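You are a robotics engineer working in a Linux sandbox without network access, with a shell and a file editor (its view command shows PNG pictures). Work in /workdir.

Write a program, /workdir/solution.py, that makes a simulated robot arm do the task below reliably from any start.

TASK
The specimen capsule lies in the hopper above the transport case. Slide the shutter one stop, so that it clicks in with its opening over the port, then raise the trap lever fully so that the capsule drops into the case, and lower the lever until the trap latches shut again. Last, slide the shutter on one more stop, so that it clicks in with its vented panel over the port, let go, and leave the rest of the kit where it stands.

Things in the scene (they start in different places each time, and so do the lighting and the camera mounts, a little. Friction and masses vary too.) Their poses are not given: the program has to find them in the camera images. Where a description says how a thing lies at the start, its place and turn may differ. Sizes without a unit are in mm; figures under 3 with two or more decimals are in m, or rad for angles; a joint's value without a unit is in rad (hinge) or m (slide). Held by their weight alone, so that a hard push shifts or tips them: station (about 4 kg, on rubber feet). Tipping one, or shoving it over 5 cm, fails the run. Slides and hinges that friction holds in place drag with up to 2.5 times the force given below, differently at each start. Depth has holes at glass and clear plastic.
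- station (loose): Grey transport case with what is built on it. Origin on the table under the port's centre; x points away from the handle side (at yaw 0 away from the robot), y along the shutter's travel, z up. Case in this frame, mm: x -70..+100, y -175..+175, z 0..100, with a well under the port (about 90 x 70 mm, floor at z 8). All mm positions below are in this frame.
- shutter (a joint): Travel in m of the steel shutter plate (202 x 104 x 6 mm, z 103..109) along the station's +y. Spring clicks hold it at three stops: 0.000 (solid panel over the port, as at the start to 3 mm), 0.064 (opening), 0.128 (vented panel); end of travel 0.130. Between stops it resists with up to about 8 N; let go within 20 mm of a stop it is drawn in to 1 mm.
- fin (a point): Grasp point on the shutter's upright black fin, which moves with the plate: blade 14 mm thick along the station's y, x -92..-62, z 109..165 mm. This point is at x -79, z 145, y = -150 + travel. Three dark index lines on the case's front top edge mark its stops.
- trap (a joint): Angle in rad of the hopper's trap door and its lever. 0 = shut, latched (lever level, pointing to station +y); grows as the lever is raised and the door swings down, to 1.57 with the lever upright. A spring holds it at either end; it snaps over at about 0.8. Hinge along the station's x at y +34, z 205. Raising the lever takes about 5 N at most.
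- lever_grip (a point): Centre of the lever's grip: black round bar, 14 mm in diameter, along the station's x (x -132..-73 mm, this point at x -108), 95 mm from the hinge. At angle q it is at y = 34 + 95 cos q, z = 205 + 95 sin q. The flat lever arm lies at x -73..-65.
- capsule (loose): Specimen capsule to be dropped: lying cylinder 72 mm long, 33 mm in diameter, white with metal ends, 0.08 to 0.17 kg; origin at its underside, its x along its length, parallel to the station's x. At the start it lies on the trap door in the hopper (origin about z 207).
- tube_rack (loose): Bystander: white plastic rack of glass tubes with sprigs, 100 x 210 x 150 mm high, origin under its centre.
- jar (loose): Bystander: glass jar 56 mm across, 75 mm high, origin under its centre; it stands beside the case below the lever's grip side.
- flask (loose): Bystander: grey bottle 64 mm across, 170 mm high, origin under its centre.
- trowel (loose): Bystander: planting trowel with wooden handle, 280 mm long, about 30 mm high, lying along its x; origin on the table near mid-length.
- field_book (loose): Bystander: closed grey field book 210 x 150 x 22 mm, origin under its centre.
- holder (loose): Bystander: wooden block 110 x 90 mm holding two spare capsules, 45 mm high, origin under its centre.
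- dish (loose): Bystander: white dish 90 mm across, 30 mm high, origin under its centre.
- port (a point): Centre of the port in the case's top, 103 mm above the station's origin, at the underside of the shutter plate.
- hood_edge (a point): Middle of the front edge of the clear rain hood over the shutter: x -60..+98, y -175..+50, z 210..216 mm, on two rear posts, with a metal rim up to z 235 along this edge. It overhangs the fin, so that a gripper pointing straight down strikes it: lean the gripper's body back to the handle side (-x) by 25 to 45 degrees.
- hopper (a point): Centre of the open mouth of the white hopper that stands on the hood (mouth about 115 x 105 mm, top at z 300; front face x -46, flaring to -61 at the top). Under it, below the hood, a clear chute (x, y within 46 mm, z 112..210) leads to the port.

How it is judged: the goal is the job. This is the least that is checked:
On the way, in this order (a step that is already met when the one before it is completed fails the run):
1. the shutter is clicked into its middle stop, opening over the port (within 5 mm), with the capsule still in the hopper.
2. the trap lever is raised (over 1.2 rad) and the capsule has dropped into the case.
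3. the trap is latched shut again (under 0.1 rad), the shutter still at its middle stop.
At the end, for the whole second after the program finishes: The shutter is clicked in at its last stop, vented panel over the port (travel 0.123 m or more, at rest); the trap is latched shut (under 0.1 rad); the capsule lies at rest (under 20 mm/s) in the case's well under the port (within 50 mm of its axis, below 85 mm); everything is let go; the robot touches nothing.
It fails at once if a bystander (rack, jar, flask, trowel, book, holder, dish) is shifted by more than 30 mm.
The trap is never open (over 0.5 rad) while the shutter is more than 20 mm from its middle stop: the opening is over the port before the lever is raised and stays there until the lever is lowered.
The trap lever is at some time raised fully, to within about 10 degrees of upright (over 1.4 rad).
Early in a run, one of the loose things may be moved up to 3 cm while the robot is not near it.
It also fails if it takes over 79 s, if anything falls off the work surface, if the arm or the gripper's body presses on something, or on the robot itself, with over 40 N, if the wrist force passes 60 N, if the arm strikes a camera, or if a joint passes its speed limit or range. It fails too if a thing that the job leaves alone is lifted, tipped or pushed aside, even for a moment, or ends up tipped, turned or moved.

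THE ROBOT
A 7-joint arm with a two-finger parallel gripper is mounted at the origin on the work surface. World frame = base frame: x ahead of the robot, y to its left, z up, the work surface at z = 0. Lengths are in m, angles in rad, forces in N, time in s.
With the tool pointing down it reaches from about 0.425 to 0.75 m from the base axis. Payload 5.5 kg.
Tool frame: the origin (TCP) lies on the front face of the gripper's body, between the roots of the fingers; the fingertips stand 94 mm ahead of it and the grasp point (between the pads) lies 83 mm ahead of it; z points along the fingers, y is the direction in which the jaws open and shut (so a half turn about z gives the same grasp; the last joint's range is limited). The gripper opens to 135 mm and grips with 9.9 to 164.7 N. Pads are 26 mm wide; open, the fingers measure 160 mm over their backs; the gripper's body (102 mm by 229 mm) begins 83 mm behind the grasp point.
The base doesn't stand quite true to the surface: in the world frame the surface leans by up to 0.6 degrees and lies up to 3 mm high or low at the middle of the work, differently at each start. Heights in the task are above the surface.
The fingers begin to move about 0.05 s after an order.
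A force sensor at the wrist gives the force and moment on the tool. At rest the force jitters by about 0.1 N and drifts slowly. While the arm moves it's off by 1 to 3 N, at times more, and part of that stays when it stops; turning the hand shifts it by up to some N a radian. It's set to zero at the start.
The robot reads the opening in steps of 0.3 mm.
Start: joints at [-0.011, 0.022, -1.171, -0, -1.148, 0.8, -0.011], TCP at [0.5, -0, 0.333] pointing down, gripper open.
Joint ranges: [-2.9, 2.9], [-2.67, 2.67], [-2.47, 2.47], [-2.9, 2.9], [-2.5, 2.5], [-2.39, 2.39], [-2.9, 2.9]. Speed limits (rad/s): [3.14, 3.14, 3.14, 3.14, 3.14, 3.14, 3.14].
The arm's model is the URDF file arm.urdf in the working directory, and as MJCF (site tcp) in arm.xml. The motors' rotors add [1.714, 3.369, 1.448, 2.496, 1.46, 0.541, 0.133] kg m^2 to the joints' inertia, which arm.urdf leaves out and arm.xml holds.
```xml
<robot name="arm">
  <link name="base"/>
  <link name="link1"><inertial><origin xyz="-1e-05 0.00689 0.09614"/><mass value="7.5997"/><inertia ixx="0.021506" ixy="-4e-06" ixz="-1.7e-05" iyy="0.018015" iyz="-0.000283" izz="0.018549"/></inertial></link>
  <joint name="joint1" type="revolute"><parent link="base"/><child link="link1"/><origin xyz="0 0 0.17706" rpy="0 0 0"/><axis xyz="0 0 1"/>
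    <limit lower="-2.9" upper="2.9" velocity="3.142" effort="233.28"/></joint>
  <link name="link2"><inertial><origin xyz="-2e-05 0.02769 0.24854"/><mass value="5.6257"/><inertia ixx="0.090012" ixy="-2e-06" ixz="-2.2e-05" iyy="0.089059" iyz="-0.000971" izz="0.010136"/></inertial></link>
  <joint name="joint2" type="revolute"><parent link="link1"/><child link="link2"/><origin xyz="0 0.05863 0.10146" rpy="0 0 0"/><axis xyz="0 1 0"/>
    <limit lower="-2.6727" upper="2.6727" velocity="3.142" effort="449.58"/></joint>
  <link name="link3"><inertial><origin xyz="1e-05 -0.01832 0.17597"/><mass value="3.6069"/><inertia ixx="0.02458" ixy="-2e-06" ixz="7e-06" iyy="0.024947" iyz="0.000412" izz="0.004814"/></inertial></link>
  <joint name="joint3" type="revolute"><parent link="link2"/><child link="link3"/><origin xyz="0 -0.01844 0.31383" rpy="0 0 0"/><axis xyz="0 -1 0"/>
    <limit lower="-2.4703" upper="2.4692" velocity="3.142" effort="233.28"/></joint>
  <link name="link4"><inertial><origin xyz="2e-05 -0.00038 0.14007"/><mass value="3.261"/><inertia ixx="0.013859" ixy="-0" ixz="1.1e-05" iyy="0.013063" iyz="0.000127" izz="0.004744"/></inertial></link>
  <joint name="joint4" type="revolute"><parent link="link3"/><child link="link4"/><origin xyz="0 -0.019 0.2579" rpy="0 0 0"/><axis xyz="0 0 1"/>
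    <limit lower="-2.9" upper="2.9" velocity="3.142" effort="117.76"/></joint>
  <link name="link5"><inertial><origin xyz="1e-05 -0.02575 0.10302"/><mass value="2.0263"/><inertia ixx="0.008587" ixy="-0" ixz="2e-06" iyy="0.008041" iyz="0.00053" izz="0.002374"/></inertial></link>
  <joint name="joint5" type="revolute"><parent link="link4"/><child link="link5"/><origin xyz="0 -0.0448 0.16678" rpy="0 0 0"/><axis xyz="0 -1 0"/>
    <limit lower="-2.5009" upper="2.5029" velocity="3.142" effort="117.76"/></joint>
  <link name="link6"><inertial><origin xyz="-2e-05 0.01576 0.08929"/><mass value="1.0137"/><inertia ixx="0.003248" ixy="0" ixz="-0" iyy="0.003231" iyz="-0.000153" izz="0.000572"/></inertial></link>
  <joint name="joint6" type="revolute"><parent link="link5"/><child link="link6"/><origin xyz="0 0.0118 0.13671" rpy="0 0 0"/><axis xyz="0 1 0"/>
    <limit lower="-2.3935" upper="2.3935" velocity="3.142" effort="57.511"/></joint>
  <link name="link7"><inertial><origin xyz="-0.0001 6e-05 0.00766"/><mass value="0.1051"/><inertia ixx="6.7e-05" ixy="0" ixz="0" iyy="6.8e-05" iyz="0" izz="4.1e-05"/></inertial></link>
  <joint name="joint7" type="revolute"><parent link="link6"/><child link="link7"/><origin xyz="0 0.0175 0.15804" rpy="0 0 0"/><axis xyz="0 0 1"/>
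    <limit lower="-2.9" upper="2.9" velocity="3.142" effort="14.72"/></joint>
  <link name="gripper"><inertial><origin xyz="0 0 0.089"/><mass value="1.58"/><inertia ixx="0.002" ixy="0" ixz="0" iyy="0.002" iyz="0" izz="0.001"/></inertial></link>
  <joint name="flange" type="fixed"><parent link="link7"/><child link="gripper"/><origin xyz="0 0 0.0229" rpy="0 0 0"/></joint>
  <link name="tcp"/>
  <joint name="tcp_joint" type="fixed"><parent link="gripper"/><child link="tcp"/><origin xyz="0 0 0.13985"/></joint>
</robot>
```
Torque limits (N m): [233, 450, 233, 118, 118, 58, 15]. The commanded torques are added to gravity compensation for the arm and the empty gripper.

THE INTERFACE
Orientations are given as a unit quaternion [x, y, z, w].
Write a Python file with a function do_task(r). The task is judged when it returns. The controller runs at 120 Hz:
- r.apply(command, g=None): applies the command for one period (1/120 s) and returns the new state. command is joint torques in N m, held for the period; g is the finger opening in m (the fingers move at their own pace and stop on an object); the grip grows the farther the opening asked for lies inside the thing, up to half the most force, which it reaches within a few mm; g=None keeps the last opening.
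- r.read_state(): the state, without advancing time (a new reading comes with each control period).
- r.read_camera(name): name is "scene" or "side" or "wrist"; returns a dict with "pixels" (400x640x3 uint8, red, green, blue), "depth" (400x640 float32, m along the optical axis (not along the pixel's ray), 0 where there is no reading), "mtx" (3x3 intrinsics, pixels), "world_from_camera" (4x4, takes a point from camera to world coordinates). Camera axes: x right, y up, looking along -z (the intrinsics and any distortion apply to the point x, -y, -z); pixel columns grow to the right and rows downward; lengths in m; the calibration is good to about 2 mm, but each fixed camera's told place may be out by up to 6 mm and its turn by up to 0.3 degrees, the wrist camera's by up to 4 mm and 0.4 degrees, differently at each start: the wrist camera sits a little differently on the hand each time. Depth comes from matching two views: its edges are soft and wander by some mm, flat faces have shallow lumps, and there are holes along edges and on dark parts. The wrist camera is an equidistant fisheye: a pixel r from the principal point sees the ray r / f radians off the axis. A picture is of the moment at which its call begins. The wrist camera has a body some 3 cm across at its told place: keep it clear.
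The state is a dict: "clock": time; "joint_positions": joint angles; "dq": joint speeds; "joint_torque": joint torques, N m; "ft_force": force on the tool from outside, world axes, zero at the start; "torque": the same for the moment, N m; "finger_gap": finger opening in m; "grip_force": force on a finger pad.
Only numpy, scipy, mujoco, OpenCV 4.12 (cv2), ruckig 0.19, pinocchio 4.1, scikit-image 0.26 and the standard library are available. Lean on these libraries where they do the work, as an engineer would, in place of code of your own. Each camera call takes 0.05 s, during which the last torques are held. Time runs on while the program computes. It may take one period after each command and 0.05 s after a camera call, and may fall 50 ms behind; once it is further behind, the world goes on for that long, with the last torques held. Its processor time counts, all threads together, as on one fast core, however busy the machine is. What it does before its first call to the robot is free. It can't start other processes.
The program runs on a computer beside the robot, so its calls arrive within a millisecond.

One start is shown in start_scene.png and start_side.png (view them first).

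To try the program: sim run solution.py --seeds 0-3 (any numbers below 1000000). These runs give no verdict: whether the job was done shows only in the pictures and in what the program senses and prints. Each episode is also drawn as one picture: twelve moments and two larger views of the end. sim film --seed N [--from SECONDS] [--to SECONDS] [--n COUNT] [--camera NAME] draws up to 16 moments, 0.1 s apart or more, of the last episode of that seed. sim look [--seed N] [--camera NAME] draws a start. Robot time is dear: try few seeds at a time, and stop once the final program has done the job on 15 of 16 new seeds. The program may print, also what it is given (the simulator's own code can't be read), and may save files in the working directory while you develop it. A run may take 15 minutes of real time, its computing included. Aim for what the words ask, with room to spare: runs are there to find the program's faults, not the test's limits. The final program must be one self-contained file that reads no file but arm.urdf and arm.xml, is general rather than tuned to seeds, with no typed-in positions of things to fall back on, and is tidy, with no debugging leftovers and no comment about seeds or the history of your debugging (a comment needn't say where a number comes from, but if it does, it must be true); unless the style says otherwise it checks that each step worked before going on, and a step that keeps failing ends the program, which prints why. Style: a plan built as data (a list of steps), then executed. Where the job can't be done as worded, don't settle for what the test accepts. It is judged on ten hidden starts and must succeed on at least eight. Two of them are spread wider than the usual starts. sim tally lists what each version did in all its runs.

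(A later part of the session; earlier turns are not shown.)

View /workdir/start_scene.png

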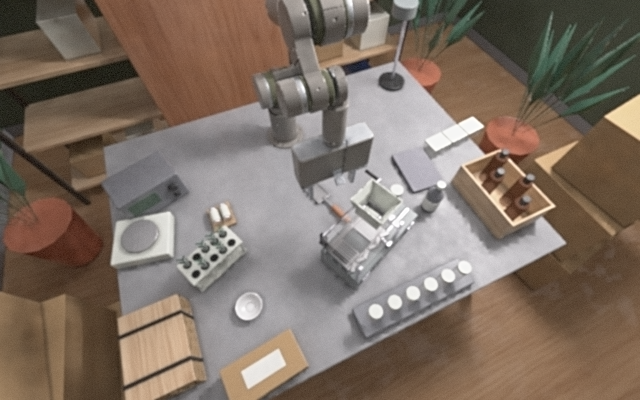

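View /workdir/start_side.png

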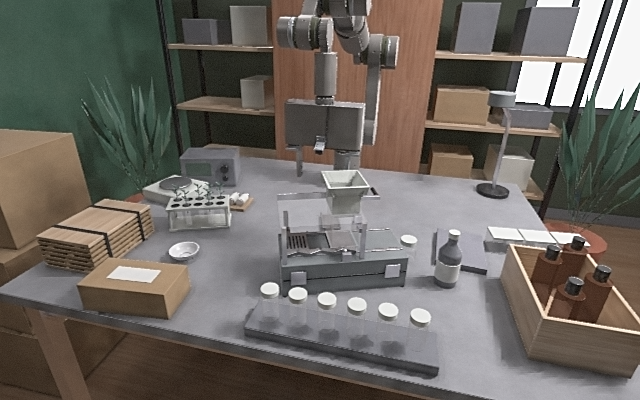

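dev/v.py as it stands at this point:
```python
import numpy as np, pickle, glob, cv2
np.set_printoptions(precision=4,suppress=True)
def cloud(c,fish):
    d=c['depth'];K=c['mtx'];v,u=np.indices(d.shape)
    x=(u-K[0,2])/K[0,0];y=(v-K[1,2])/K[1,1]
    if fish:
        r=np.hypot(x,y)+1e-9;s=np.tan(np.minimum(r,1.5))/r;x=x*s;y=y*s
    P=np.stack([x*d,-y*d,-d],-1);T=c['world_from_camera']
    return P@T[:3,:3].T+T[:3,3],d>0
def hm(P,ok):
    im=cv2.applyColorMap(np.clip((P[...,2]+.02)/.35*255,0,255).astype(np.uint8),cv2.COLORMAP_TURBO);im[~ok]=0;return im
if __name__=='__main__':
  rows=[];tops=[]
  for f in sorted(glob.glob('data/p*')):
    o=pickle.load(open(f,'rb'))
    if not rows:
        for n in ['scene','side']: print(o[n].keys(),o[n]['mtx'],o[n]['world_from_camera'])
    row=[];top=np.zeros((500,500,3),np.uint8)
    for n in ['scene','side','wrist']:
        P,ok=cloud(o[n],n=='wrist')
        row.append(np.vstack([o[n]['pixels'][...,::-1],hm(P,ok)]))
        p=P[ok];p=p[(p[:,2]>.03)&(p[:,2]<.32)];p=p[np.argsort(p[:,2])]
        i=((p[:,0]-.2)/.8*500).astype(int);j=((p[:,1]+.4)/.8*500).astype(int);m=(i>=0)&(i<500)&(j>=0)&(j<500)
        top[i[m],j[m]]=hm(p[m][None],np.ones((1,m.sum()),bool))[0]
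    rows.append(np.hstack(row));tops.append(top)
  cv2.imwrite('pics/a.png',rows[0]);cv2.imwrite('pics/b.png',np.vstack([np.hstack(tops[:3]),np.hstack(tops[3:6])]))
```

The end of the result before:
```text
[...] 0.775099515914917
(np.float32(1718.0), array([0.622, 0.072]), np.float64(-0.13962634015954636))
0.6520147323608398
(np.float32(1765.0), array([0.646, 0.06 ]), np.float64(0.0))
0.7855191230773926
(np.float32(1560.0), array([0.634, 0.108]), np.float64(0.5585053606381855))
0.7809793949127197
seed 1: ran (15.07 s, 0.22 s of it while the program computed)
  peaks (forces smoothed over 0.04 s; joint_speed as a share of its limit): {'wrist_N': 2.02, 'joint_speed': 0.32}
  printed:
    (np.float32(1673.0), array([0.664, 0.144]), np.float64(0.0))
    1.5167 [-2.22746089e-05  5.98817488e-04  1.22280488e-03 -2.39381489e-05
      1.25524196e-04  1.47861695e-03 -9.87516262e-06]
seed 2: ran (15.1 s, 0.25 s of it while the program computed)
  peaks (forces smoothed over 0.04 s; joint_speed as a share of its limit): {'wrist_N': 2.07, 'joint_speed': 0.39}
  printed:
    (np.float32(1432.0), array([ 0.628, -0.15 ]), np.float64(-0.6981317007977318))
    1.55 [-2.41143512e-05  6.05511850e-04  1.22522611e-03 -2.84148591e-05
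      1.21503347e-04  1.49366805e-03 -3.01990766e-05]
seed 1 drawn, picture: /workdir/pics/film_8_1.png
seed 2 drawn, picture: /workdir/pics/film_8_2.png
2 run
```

```bash
cd /workdir; cat > dev/v2.py <<'E'
import sys;sys.path.insert(0,'dev')
from v import *
np.set_printoptions(linewidth=200)
for k,f in enumerate(sorted(glob.glob('data/q*'))):
    o=pickle.load(open(f,'rb'));ims=[]
    for w in o['w']:
        ims.append(np.vstack([w['pixels'][...,::-1],hm(*cloud(w,True))]))
    ims.append(np.vstack([o['scene']['pixels'][...,::-1],o['side']['pixels'][...,::-1]]))
    cv2.imwrite(f'pics/w{k}.png',np.vstack([np.hstack(ims[:3]),np.hstack(ims[3:])]))
    L=o['log'];t=L[:,0];qr,dq,ddq,q,v,tau,fb=[L[:,1+7*i:8+7*i] for i in range(7)]
    print('maxerr',np.abs(qr-q).max(0)*1e3)
    for j in range(7):
        m=abs(dq[:,j])>.03
        if m.sum()>20:
            A=np.c_[np.sign(dq[m,j]),dq[m,j],ddq[m,j],np.ones(m.sum())];x=np.linalg.lstsq(A,fb[m,j],rcond=None)[0];print(j,x,np.std(fb[m,j]-A@x))
    for i in range(0,len(L),40): print('%.2f'%t[i],(qr-q)[i].round(4)*1e3,fb[i].round(1),L[i,50:53].round(1))
E
python dev/v2.py
```

View /workdir/pics/w0.png

View /workdir/pics/film_8_2.png

```text
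maxerr [11.4702 16.511  23.0198  7.8949  6.3674 24.5689 15.8302]
0 [10.9107  7.0696 -0.3092  0.0333] 1.7913891734400214
1 [27.6849 19.2056 -0.8089 -0.3655] 6.093868639235006
2 [13.7242  9.4074 -0.4246 -0.3599] 3.8820365344595587
3 [ 8.1758  6.8112 -0.0911 -0.0546] 0.8536895681605663
4 [5.5894 3.489  0.1535 0.0244] 0.5120012621014152
5 [ 3.9738  3.386  -0.2276 -0.2617] 1.2118893177582264
6 [ 0.847   0.6345 -0.0227  0.0227] 0.18634723296330466
0.00 [-0.  0.  0.  0.  0.  0.  0.] [-0.1 -0.1 -0.   0.1 -0.   0.  -0. ] [0. 0. 0.]
0.33 [ 0.   8.6 10.   0.   2.4 10.4  0. ] [-1.1 35.7 18.8 -0.1  6.   5.7  0. ] [-0.4  0.  -1.5]
0.67 [0.  1.4 1.6 0.  0.4 1.7 0. ] [-0.9 32.5 18.2 -0.   6.   5.6  0. ] [0.2 0.9 0.7]
1.00 [ 0.  -0.6 -1.2  0.  -0.1 -1.5  0. ] [-0.8 31.  15.3 -0.   5.4  4.6  0. ] [-0.1 -0.1 -0.1]
1.68 [ 1.3 -2.5 -3.6 -1.6 -0.7 -3.8  3.8] [ 5.7 14.6  8.4 -5.9  3.6  2.2  0.8] [-0.1 -0.2 -0.1]
2.02 [  2.  -11.4 -16.4  -2.3  -4.8 -15.7   4.9] [ 12.4 -36.  -17.9  -9.5  -6.   -5.4   1.2] [-0.5  0.6  0.1]
2.35 [ 0.6 -2.  -2.9 -0.8 -0.7 -3.   2. ] [ 13.  -37.4 -19.  -10.8  -6.   -5.8   1.4] [0.1 0.5 0.1]
2.68 [ 0.1 -0.  -0.1 -0.1 -0.1 -0.3  0.1] [ 13.  -35.9 -18.4 -10.6  -5.9  -5.7   1.3] [-0.9 -0.2 -0.1]
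3.02 [-0.3  0.8  1.   0.5  0.1  1.  -1.7] [ 12.  -31.7 -17.1  -9.1  -5.8  -5.2   1.1] [-0.1 -0.4 -0.1]
3.35 [-0.4  0.8  1.   0.5  0.1  1.  -1.7] [ 11.4 -28.8 -15.5  -8.   -5.5  -4.7   0.9] [ 0.1 -0.4  0.2]
3.68 [-0.4  0.8  1.   0.5  0.1  1.  -1.7] [ 10.5 -26.2 -13.9  -6.8  -5.3  -4.2   0.7] [ 0.  -0.4  0.2]
4.07 [-0.2  0.7  0.8  0.4  0.1  0.9 -1.6] [ 10.7 -24.  -13.5  -6.1  -5.3  -4.    0.5] [ 0.1 -0.3  0.2]
4.40 [ 0.3 -0.9 -1.2 -0.7 -0.3 -1.4  2.6] [ 11.7 -30.3 -16.6  -8.8  -5.5  -4.9   1. ] [-0.1 -0.1  0.3]
4.73 [ 0.2 -0.4 -0.6 -0.3  0.1 -0.5  0.7] [ 12.3 -31.2 -17.7  -9.3  -5.6  -5.1   1. ] [ 0.8 -0.5  0.9]
5.07 [ 0.1 -0.1 -0.1 -0.1  0.  -0.1  0.1] [ 12.4 -30.6 -18.   -9.2  -5.6  -5.1   1. ] [-0.1 -0.2 -0.5]
5.40 [-0.2  0.3  0.4  0.2 -0.   0.3 -0.3] [ 11.6 -30.4 -16.5  -8.9  -5.6  -5.    1. ] [-0.5  0.4 -0.1]
5.73 [-0.2  0.3  0.5  0.3 -0.1  0.4 -0.4] [ 11.4 -29.2 -15.7  -8.3  -5.6  -4.8   0.9] [-0.2 -0.1  0.2]
6.07 [-0.2  0.3  0.5  0.2 -0.1  0.4 -0.4] [ 10.9 -27.9 -15.1  -7.8  -5.6  -4.6   0.9] [-0.2 -0.2  0.3]
6.40 [-0.2  0.3  0.5  0.2 -0.1  0.4 -0.4] [ 10.5 -26.6 -14.4  -7.5  -5.9  -4.4   0.8] [-0.3 -0.3  0.3]
6.78 [-10.6  -0.7  -0.1   7.1   1.1  -1.5 -15.7] [-13.4 -30.7 -16.6  10.8  -5.6  -4.8  -1.2] [ 0.8  0.3 -0. ]
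7.12 [-2.4 -0.6 -0.4  2.3  0.2 -0.6 -4.1] [-13.3 -33.  -17.3   9.   -5.8  -5.1  -1.1] [1.2 0.5 0.5]
7.45 [-0.4 -0.2 -0.1  0.3 -0.  -0.2 -0.7] [-13.6 -33.4 -17.3   9.3  -6.   -5.2  -1.1] [ 0.1 -0.8  0. ]
7.78 [ 0.2  0.5  0.3 -0.1  0.   0.2  0.4] [-12.6 -30.4 -16.6   9.   -5.6  -5.1  -1. ] [-1.3 -0.2 -0.8]
8.12 [ 0.5  0.7  0.5 -0.3  0.   0.5  0.8] [-11.5 -27.7 -16.4   8.3  -5.7  -4.8  -0.9] [ 0.  -0.1  0.4]
8.45 [ 0.5  0.6  0.4 -0.3  0.   0.4  0.7] [-10.5 -25.9 -15.4   7.9  -5.6  -4.7  -0.8] [-0.1 -0.1  0.2]
8.78 [ 0.5  0.6  0.4 -0.3 -0.   0.4  0.7] [ -9.8 -24.  -14.6   7.6  -5.5  -4.5  -0.8] [-0.1 -0.   0.1]
9.17 [10.6 16.5 17.6 -4.1  6.1 22.6  6. ] [15.2 36.3 20.8 -4.8  6.8  6.7  0.2] [-0.3 -2.4 -1.4]
9.50 [ 3.4  5.3  5.5 -2.9  1.4  8.2  7.3] [13.1 42.9 21.7 -9.   6.7  6.3  1. ] [-1.1 -2.1 -1. ]
9.83 [ 0.5  1.9  2.  -0.5  0.2  1.8  1.1] [13.6 49.  22.7 -9.   6.9  6.5  1. ] [ 0.9 -1.  -0.1]
10.17 [-0.1 -0.4 -0.6  0.  -0.1 -0.9 -0.1] [12.9 45.6 20.3 -8.9  6.4  5.9  1. ] [ 1.2 -0.2  0.6]
10.50 [-0.2 -2.  -2.7  0.2 -0.3 -2.1 -0.4] [11.9 36.1 16.6 -8.4  5.7  5.   0.9] [ 0.   0.6 -0.2]
10.83 [-0.2 -1.9 -2.6  0.3 -0.2 -1.9 -0.4] [11.2 29.  13.8 -7.8  5.1  4.2  0.9] [-0.  -0.3 -0. ]
11.17 [-0.2 -1.9 -2.6  0.3 -0.2 -1.9 -0.4] [10.2 22.2 10.6 -7.4  4.8  3.5  0.8] [-0.  -0.3  0. ]
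11.55 [ -1.  -11.  -10.9   0.   -2.9  -9.8   0.2] [  3.8 -45.6  -2.   -9.1  -2.8  -2.1   0.9] [-0.5 -0.2 -2.2]
11.88 [-3.9 -6.1 -9.5  0.4 -2.2 -9.2 -0.1] [-11.7 -41.  -18.2  -8.8  -5.9  -5.5   0.9] [ 0.4 -0.4 -0.1]
12.22 [-0.7 -1.3 -1.8 -0.  -0.4 -2.1 -0. ] [-11.6 -42.9 -20.1  -8.7  -6.3  -5.9   0.9] [ 1.4 -0.5  0.3]
12.55 [-0.1  0.5  0.4  0.  -0.   0.1 -0. ] [-11.5 -39.7 -18.6  -8.9  -6.1  -5.8   0.9] [ 0.1 -1.2 -0.2]
12.88 [ 0.1  1.5  1.5  0.1  0.1  1.3 -0.1] [-11.5 -31.8 -16.7  -8.3  -5.8  -5.1   0.9] [-0.5  0.1  0.4]
13.22 [ 0.   1.2  1.3  0.1  0.1  1.3 -0.1] [-11.3 -27.4 -14.9  -8.1  -5.5  -4.6   0.9] [-0.  -0.1 -0.2]
13.55 [ 0.   1.2  1.3  0.1  0.1  1.3 -0.1] [-11.3 -22.4 -13.4  -8.1  -5.1  -4.1   0.9] [-0.  -0.2 -0.2]
maxerr [11.9462 17.2506 23.2956  8.6717  6.3159 23.9272 16.6202]
0 [11.0768  6.0851 -0.012   0.0704] 1.7774345925172887
1 [26.8978 21.4243 -1.0268 -0.3938] 6.569979304044324
2 [13.1923 11.2292 -0.6768 -0.4403] 4.360880387377847
3 [ 7.9872  7.3855 -0.1248 -0.0258] 1.0732049779867427
4 [5.9012 0.5475 0.4956 0.0597] 0.3382755697523805
5 [ 3.9987  3.5227 -0.2586 -0.2489] 1.2297539015634151
6 [ 0.8343  0.6983 -0.0374  0.0165] 0.18967251614699476
0.00 [-0.  0.  0.  0.  0.  0.  0.] [ 0.2  0.2 -0.2 -0.1 -0.1 -0.  -0. ] [0. 0. 0.]
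0.33 [-0.   8.6 10.  -0.   2.4 10.4 -0. ] [-1.  34.7 19.1 -0.2  6.   5.7  0. ] [-0.5 -0.4 -0.2]
0.67 [0.  1.4 1.6 0.  0.4 1.6 0. ] [-1.  32.9 18.3 -0.1  6.   5.6  0. ] [-0.3  0.3 -0. ]
1.00 [ 0.  -0.6 -1.2  0.  -0.1 -1.5  0. ] [-0.8 31.1 15.3 -0.1  5.7  4.6  0. ] [-0.1  0.4  0. ]
1.65 [ 2.1 -2.7 -3.8 -0.8 -0.6 -4.1  1.8] [10.6 11.7  8.3 -2.2  3.6  1.9  0.4] [-0.   0.5  0. ]
1.98 [  1.8 -10.9 -16.   -2.5  -5.1 -15.1   4.9] [ 12.9 -35.9 -18.3  -8.8  -6.   -5.5   1. ] [-0.  -0.3  0.4]
2.32 [ 0.6 -2.  -2.8 -0.6 -0.8 -3.1  1.3] [ 14.  -37.9 -19.3  -9.4  -5.9  -5.9   1.1] [0.9 0.4 0.5]
2.65 [ 0.1  0.  -0.1 -0.1 -0.1 -0.3  0. ] [ 13.8 -36.4 -18.8  -9.4  -5.9  -5.9   1.1] [0.1 0.7 0.6]
2.98 [-0.4  0.9  1.1  0.3  0.   1.  -0.8] [ 12.5 -32.  -16.9  -8.8  -5.6  -5.3   1. ] [-0.7  0.4 -0.3]
3.32 [-0.4  0.9  1.1  0.4  0.1  1.2 -0.8] [ 11.2 -28.4 -15.5  -8.   -5.6  -4.7   0.9] [-0.1  0.2  0.1]
3.65 [-0.5  0.9  1.1  0.4  0.1  1.2 -0.9] [ 10.  -25.1 -13.7  -7.3  -5.3  -4.2   0.8] [-0.   0.2 -0. ]
4.03 [-0.4  0.8  0.9  0.3  0.1  1.  -0.8] [  9.6 -23.  -13.5  -7.   -5.3  -3.8   0.7] [-0.   0.1  0. ]
4.37 [ 0.4 -1.2 -1.4 -0.4 -0.2 -1.6  1.1] [ 11.4 -31.7 -16.4  -8.6  -5.8  -5.1   0.9] [0.1 0.1 0.9]
4.70 [ 0.2 -0.5 -0.6 -0.2  0.1 -0.6  0.4] [ 12.1 -31.8 -18.   -8.8  -5.5  -5.2   1. ] [ 0.3 -0.4 -0.2]
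5.03 [ 0.  -0.1 -0.2 -0.1  0.2 -0.1  0.1] [ 12.  -31.4 -18.1  -8.9  -5.7  -5.3   1. ] [-0.4 -0.2  0.4]
5.37 [-0.1  0.4  0.4  0.1 -0.   0.3 -0.2] [ 11.6 -30.  -16.9  -8.6  -5.5  -5.1   1. ] [-0.4 -0.  -0.1]
5.70 [-0.1  0.4  0.6  0.2 -0.   0.4 -0.3] [ 11.5 -29.1 -15.6  -8.1  -5.6  -4.9   0.9] [-0.4  0.1 -0. ]
6.03 [-0.1  0.4  0.5  0.2 -0.   0.4 -0.3] [ 11.1 -26.9 -15.   -7.9  -5.5  -4.7   0.9] [-0.4  0.   0.3]
6.37 [-0.1  0.4  0.5  0.2 -0.1  0.4 -0.3] [ 11.1 -25.6 -14.5  -7.4  -5.6  -4.5   0.8] [-0.5  0.   0.2]
6.75 [-10.7  -1.5  -0.5   8.4   0.8  -1.9 -16.3] [-13.5 -29.  -15.9  10.3  -5.5  -5.   -1.2] [0.  0.5 0.4]
7.08 [-2.4 -0.2 -0.1  1.9  0.4 -0.2 -4. ] [-14.5 -29.4 -16.5  10.2  -5.1  -5.1  -1.2] [-0.5  0.7  0.3]
7.42 [-0.5 -0.1 -0.1  0.4 -0.1 -0.2 -0.8] [-14.9 -29.8 -16.5  10.5  -5.5  -5.1  -1.2] [-0.2 -0.  -0.1]
7.75 [ 0.4  0.1  0.2 -0.4 -0.6 -0.   0.7] [-13.5 -28.9 -16.4   9.4  -6.6  -5.1  -1.1] [-0.4 -1.1  0.8]
8.08 [ 0.8  0.2  0.1 -0.6  0.5  0.4  1.3] [-11.5 -28.7 -15.9   8.1  -5.4  -4.9  -0.9] [-0.1  0.1  0.3]
8.42 [ 0.7  0.1  0.1 -0.6  0.5  0.3  1.2] [-10.1 -28.  -15.7   7.1  -4.7  -4.8  -0.8] [-0.1  0.2  0.4]
8.75 [ 0.7  0.2  0.1 -0.6  0.5  0.3  1.2] [ -8.7 -27.3 -15.6   5.9  -4.   -4.7  -0.7] [-0.1  0.3  0.4]
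9.13 [11.7 17.  18.  -8.1  4.9 20.1 15.2] [ 14.4  37.9  21.4 -10.1   7.3   6.4   1.2] [-0.6 -0.7 -0.1]
9.47 [ 3.1  5.4  5.9 -2.4  1.4  8.2  4.7] [ 15.9  39.9  19.9 -11.2   6.    6.    1.2] [-0.9 -0.2 -0.6]
9.80 [ 0.8  1.6  1.6 -0.8  0.1  1.7  1.2] [ 16.9  43.9  20.8 -12.1   6.    6.3   1.3] [ 0.8 -1.2  2.2]
10.13 [-0.4 -0.3 -0.4  0.3 -0.  -0.7 -0.6] [ 15.3  40.5  19.5 -10.9   5.8   5.7   1.2] [1.2 0.8 0.8]
10.47 [-0.8 -1.5 -1.9  0.9 -0.  -1.8 -1.6] [12.3 33.7 16.6 -8.9  5.6  4.9  1. ] [-0.2  1.2  0.5]
10.80 [-0.7 -1.4 -1.8  0.9  0.  -1.5 -1.4] [10.6 29.4 14.2 -7.2  5.4  4.3  0.8] [ 0.   0.3 -0. ]
11.13 [-0.7 -1.4 -1.8  0.9  0.  -1.5 -1.4] [ 8.7 23.8 12.2 -5.5  5.3  3.7  0.7] [0.1 0.3 0.1]
11.52 [-5.3 -9.5 -7.8  3.2 -0.9 -8.2 -3.9] [-14.4 -38.    5.2   1.1   1.5  -1.2   0.1] [-0.1  1.5 -0.5]
11.85 [ -2.4  -6.7 -10.    3.1  -3.8 -10.7  -8.4] [-13.  -38.1 -18.3   9.   -5.8  -5.5  -1. ] [-0.8  0.6  0.9]
12.18 [-0.6 -1.3 -1.7  0.6 -0.6 -2.2 -1.3] [-13.5 -40.5 -18.9   9.4  -5.8  -5.8  -1. ] [-0.3  0.6  0.7]
12.52 [-0.   0.4  0.3 -0.  -0.1 -0.  -0. ] [-13.2 -36.5 -18.4   9.2  -5.8  -5.7  -1. ] [-0.8 -0.   1.9]
12.85 [ 0.5  1.2  1.2 -0.3 -0.1  1.1  0.4] [-11.7 -31.2 -16.5   8.4  -5.7  -5.2  -0.9] [0.  0.  0.2]
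13.18 [ 0.4  1.1  1.  -0.3 -0.1  1.   0.4] [-11.1 -27.1 -15.2   8.   -5.6  -4.7  -0.9] [-0.2  0.1  0.1]
13.52 [ 0.4  1.   1.  -0.3 -0.   1.   0.4] [-10.3 -23.7 -13.7   7.3  -5.5  -4.3  -0.9] [-0.2  0.2  0.2]
```

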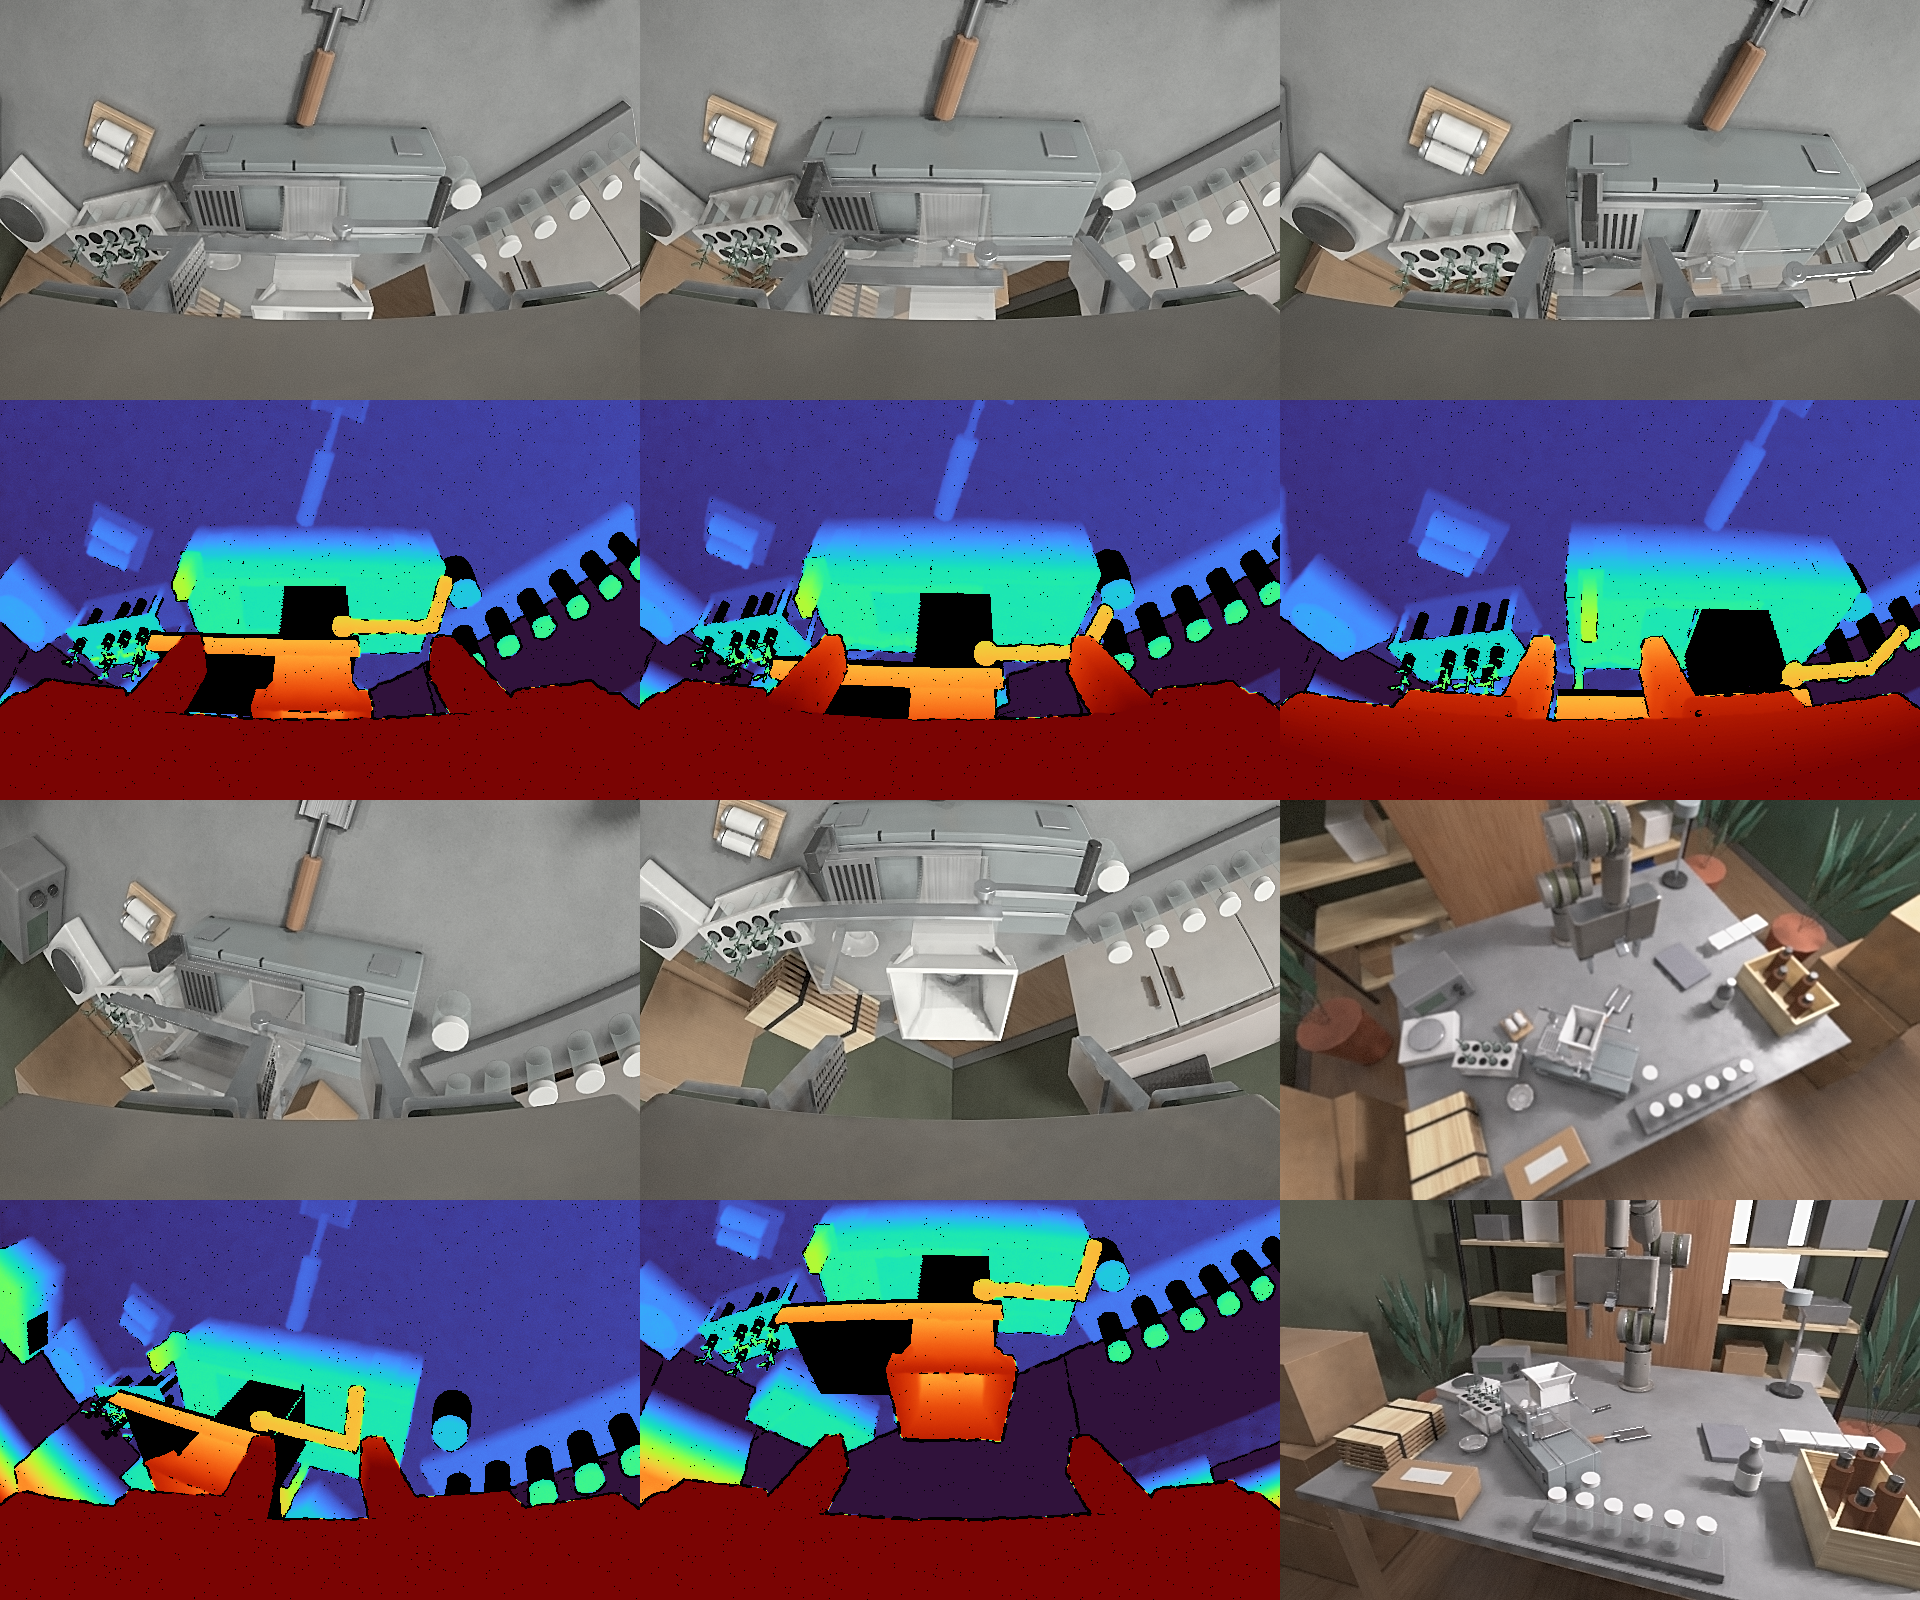

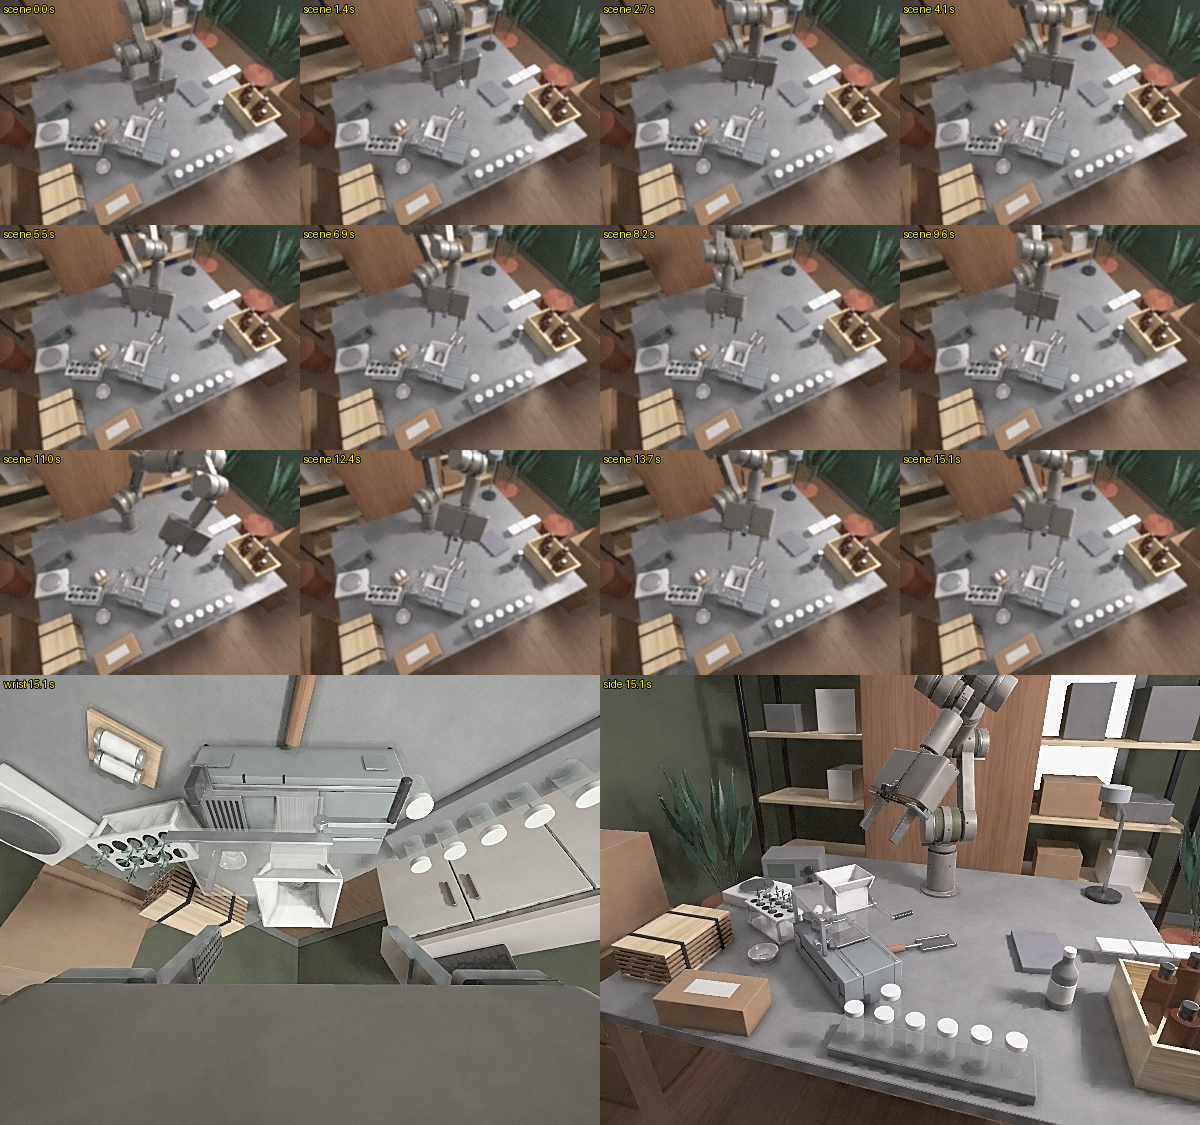

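```bash
cd /workdir; cat > dev/id.py <<'E'
import sys;sys.path.insert(0,'dev')
from v import *
import mujoco
np.set_printoptions(linewidth=200,precision=3)
m=mujoco.MjModel.from_xml_path('arm.xml');d=mujoco.MjData(m)
for f in sorted(glob.glob('data/q*')):
    L=pickle.load(open(f,'rb'))['log'];t=L[:,0];qr,dq,ddq,q,v,tau,fb=[L[:,1+7*i:8+7*i] for i in range(7)]
    a=np.diff(v,axis=0)*120;ID=[];G=[]
    for i in range(len(a)):
        d.qpos[:]=q[i];d.qvel[:]=0;mujoco.mj_forward(m,d);g=d.qfrc_bias.copy();d.qvel[:]=v[i];mujoco.mj_forward(m,d);M=np.zeros((7,7));mujoco.mj_fullM(m,d,M)
        ID.append(M@a[i]+d.qfrc_bias-g);G.append(g)
    ID=np.array(ID);G=np.array(G)
    for lag in (0,1,2,3):
      print('lag',lag)
      for j in range(7):
        i=np.arange(5,len(a));i=i[(abs(v[i,j])>.015)&(abs(v[i+1,j])>.015)];s=np.sign(v[i,j])
        A=np.c_[s,s*abs(G[i,j])*(j in(1,2,3,4,5)),v[i,j],np.ones(len(i))];y=tau[i-lag,j]-ID[i,j];x=np.linalg.lstsq(A,y,rcond=None)[0];print('  ',j,x if lag==1 else '','%.3f'%np.std(y-A@x),end='\n' if lag==1 else '')
      print()
i=np.nonzero(abs(t-9.0)<.12)[0]
for k in i: print(t[k].round(3),tau[k,:3],v[k,:3])
E
python dev/id.py
cat > dev/shape.py <<'E'
import sys;sys.path.insert(0,'dev')
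from v import *
def view(P,C,a,b,lo,sc=2000,n=(800,800)):
    im=np.full((n[1],n[0],3),255,np.uint8)
    for g in np.arange(-.4,.41,.01):
        c=(150,150,150) if round(g*100)%5==0 else (230,230,230)
        if round(g*100)==0:c=(0,0,0)
        x=int((g-lo[0])*sc);y=n[1]-int((g-lo[1])*sc);cv2.line(im,(x,0),(x,n[1]),c);cv2.line(im,(0,y),(n[0],y),c)
    i=((P[:,a]-lo[0])*sc).astype(int);j=n[1]-((P[:,b]-lo[1])*sc).astype(int);m=(i>=0)&(i<n[0])&(j>=0)&(j<n[1]);im[j[m],i[m]]=C[m];return im
def col(x,lo,hi): return cv2.applyColorMap(np.clip((x-lo)/(hi-lo)*255,0,255).astype(np.uint8)[:,None],cv2.COLORMAP_TURBO)[:,0]
if __name__=='__main__':
  o=pickle.load(open(sorted(glob.glob('data/q*'))[0],'rb'));S=np.linalg.inv(o['S']);A=[];F=[]
  for k in (0,1,4):
    w=o['w'][k];P,ok=cloud(w,True);P=P[ok];Ti=np.linalg.inv(w['T']);h=P@Ti[:3,:3].T+Ti[:3,3];F.append(h[h[:,2]<.02]);P=P[h[:,2]>.02];A.append(P@S[:3,:3].T+S[:3,3])
  P=np.vstack(A);P=P[(abs(P[:,0])<.16)&(abs(P[:,1])<.19)]
  Pz=P[np.argsort(P[:,2])];Px=P[np.argsort(-P[:,0])]
  w=o['w'][2];Q,ok=cloud(w,True);Ti=np.linalg.inv(w['T']);h=Q[ok]@Ti[:3,:3].T+Ti[:3,3];F=np.vstack([F[0],h[h[:,2]<.02]])
  cv2.imwrite('pics/a.png',np.vstack([np.hstack([view(Pz,col(Pz[:,2],0,.3),1,0,(-.2,-.2)),view(Px,col(Px[:,0],-.14,.1),1,2,(-.2,-.05))]),np.hstack([view(P,col(P[:,1],-.2,.2),0,2,(-.2,-.05)),np.vstack([view(F,col(F[:,0],-.03,.06),1,2,(-.133,-.11),3000,(800,400)),view(F,col(F[:,2],-.1,.02),1,0,(-.133,-.06),3000,(800,400))])])]))
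E
python dev/shape.py
```

View /workdir/pics/a.png

```text
lag 0
   0  0.468   1  1.519   2  0.895   3  0.417   4  0.269   5  0.114   6  0.018
lag 1
   0 [11.368 -0.     5.65   0.005] 0.605
   1 [26.867  0.109 15.483 -0.059] 2.023
   2 [11.701  0.103  6.218  0.03 ] 1.223
   3 [7.9   0.063 7.026 0.003] 0.526
   4 [5.18  0.07  3.883 0.005] 0.345
   5 [4.698 0.072 1.936 0.002] 0.152
   6 [ 0.917  0.     0.525 -0.   ] 0.023

lag 2
   0  0.575   1  1.716   2  1.051   3  0.507   4  0.344   5  0.169   6  0.026
lag 3
   0  0.635   1  2.030   2  1.263   3  0.535   4  0.355   5  0.225   6  0.032
lag 0
   0  0.447   1  1.364   2  0.851   3  0.401   4  0.283   5  0.115   6  0.018
lag 1
   0 [11.379  0.     5.703  0.007] 0.566
   1 [26.839  0.109 15.453 -0.062] 1.795
   2 [11.696  0.101  6.362  0.023] 1.147
   3 [ 7.888  0.07   6.934 -0.001] 0.513
   4 [ 5.254  0.052  4.064 -0.006] 0.362
   5 [4.693 0.076 1.942 0.002] 0.149
   6 [ 0.917 -0.     0.526 -0.   ] 0.023

lag 2
   0  0.560   1  1.561   2  1.010   3  0.494   4  0.353   5  0.162   6  0.026
lag 3
   0  0.647   1  1.846   2  1.199   3  0.541   4  0.357   5  0.208   6  0.034
8.883 [ -7.514 -26.028 -14.539] [-0.  0.  0.]
8.892 [ -7.058 -25.12  -14.148] [-0.    -0.001 -0.001]
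8.9 [ -6.586 -24.727 -13.414] [ 0.001  0.001 -0.002]
8.908 [ -5.828 -23.701 -12.998] [ 0.     0.001 -0.001]
8.917 [ -5.007 -21.918 -12.72 ] [-0.    -0.001  0.   ]
8.925 [ -4.262 -20.523 -11.895] [ 0.001 -0.002 -0.001]
8.933 [ -2.947 -19.497 -10.873] [-0.002 -0.    -0.002]
8.942 [ -1.969 -17.791 -10.323] [0. 0. 0.]
8.95 [ -0.609 -15.881  -9.333] [-0.001  0.    -0.   ]
8.958 [  0.663 -13.674  -8.186] [ 0.    -0.    -0.001]
8.967 [  2.312 -11.42   -7.202] [-0.     0.001  0.001]
8.975 [ 3.812 -8.866 -5.881] [0.001 0.    0.001]
8.983 [ 5.88  -6.211 -4.342] [-0.     0.001 -0.001]
8.992 [ 8.069 -2.87  -3.049] [-0.001  0.     0.001]
9.0 [ 9.938  0.809 -1.262] [ 0.001 -0.001 -0.   ]
9.008 [12.654  4.181  0.608] [-0.001 -0.    -0.   ]
9.017 [15.135  8.069  2.612] [ 0. -0. -0.]
9.025 [16.349 12.598  4.521] [ 0.013 -0.001  0.   ]
9.033 [17.79  16.691  6.974] [0.024 0.001 0.   ]
9.042 [18.492 21.736  9.172] [0.043 0.001 0.001]
9.05 [18.584 27.109 12.119] [ 0.067  0.    -0.002]
9.058 [19.173 32.613 14.799] [ 0.086  0.001 -0.001]
9.067 [18.757 39.114 17.378] [0.113 0.    0.   ]
9.075 [18.933 40.627 21.615] [0.135 0.02  0.   ]
9.083 [18.857 44.225 20.518] [0.158 0.039 0.036]
9.092 [18.678 42.849 23.851] [0.182 0.072 0.048]
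9.1 [18.552 43.983 24.245] [0.203 0.097 0.075]
9.108 [18.396 43.92  24.539] [0.225 0.126 0.103]
9.117 [18.392 43.548 24.643] [0.245 0.155 0.132]
```

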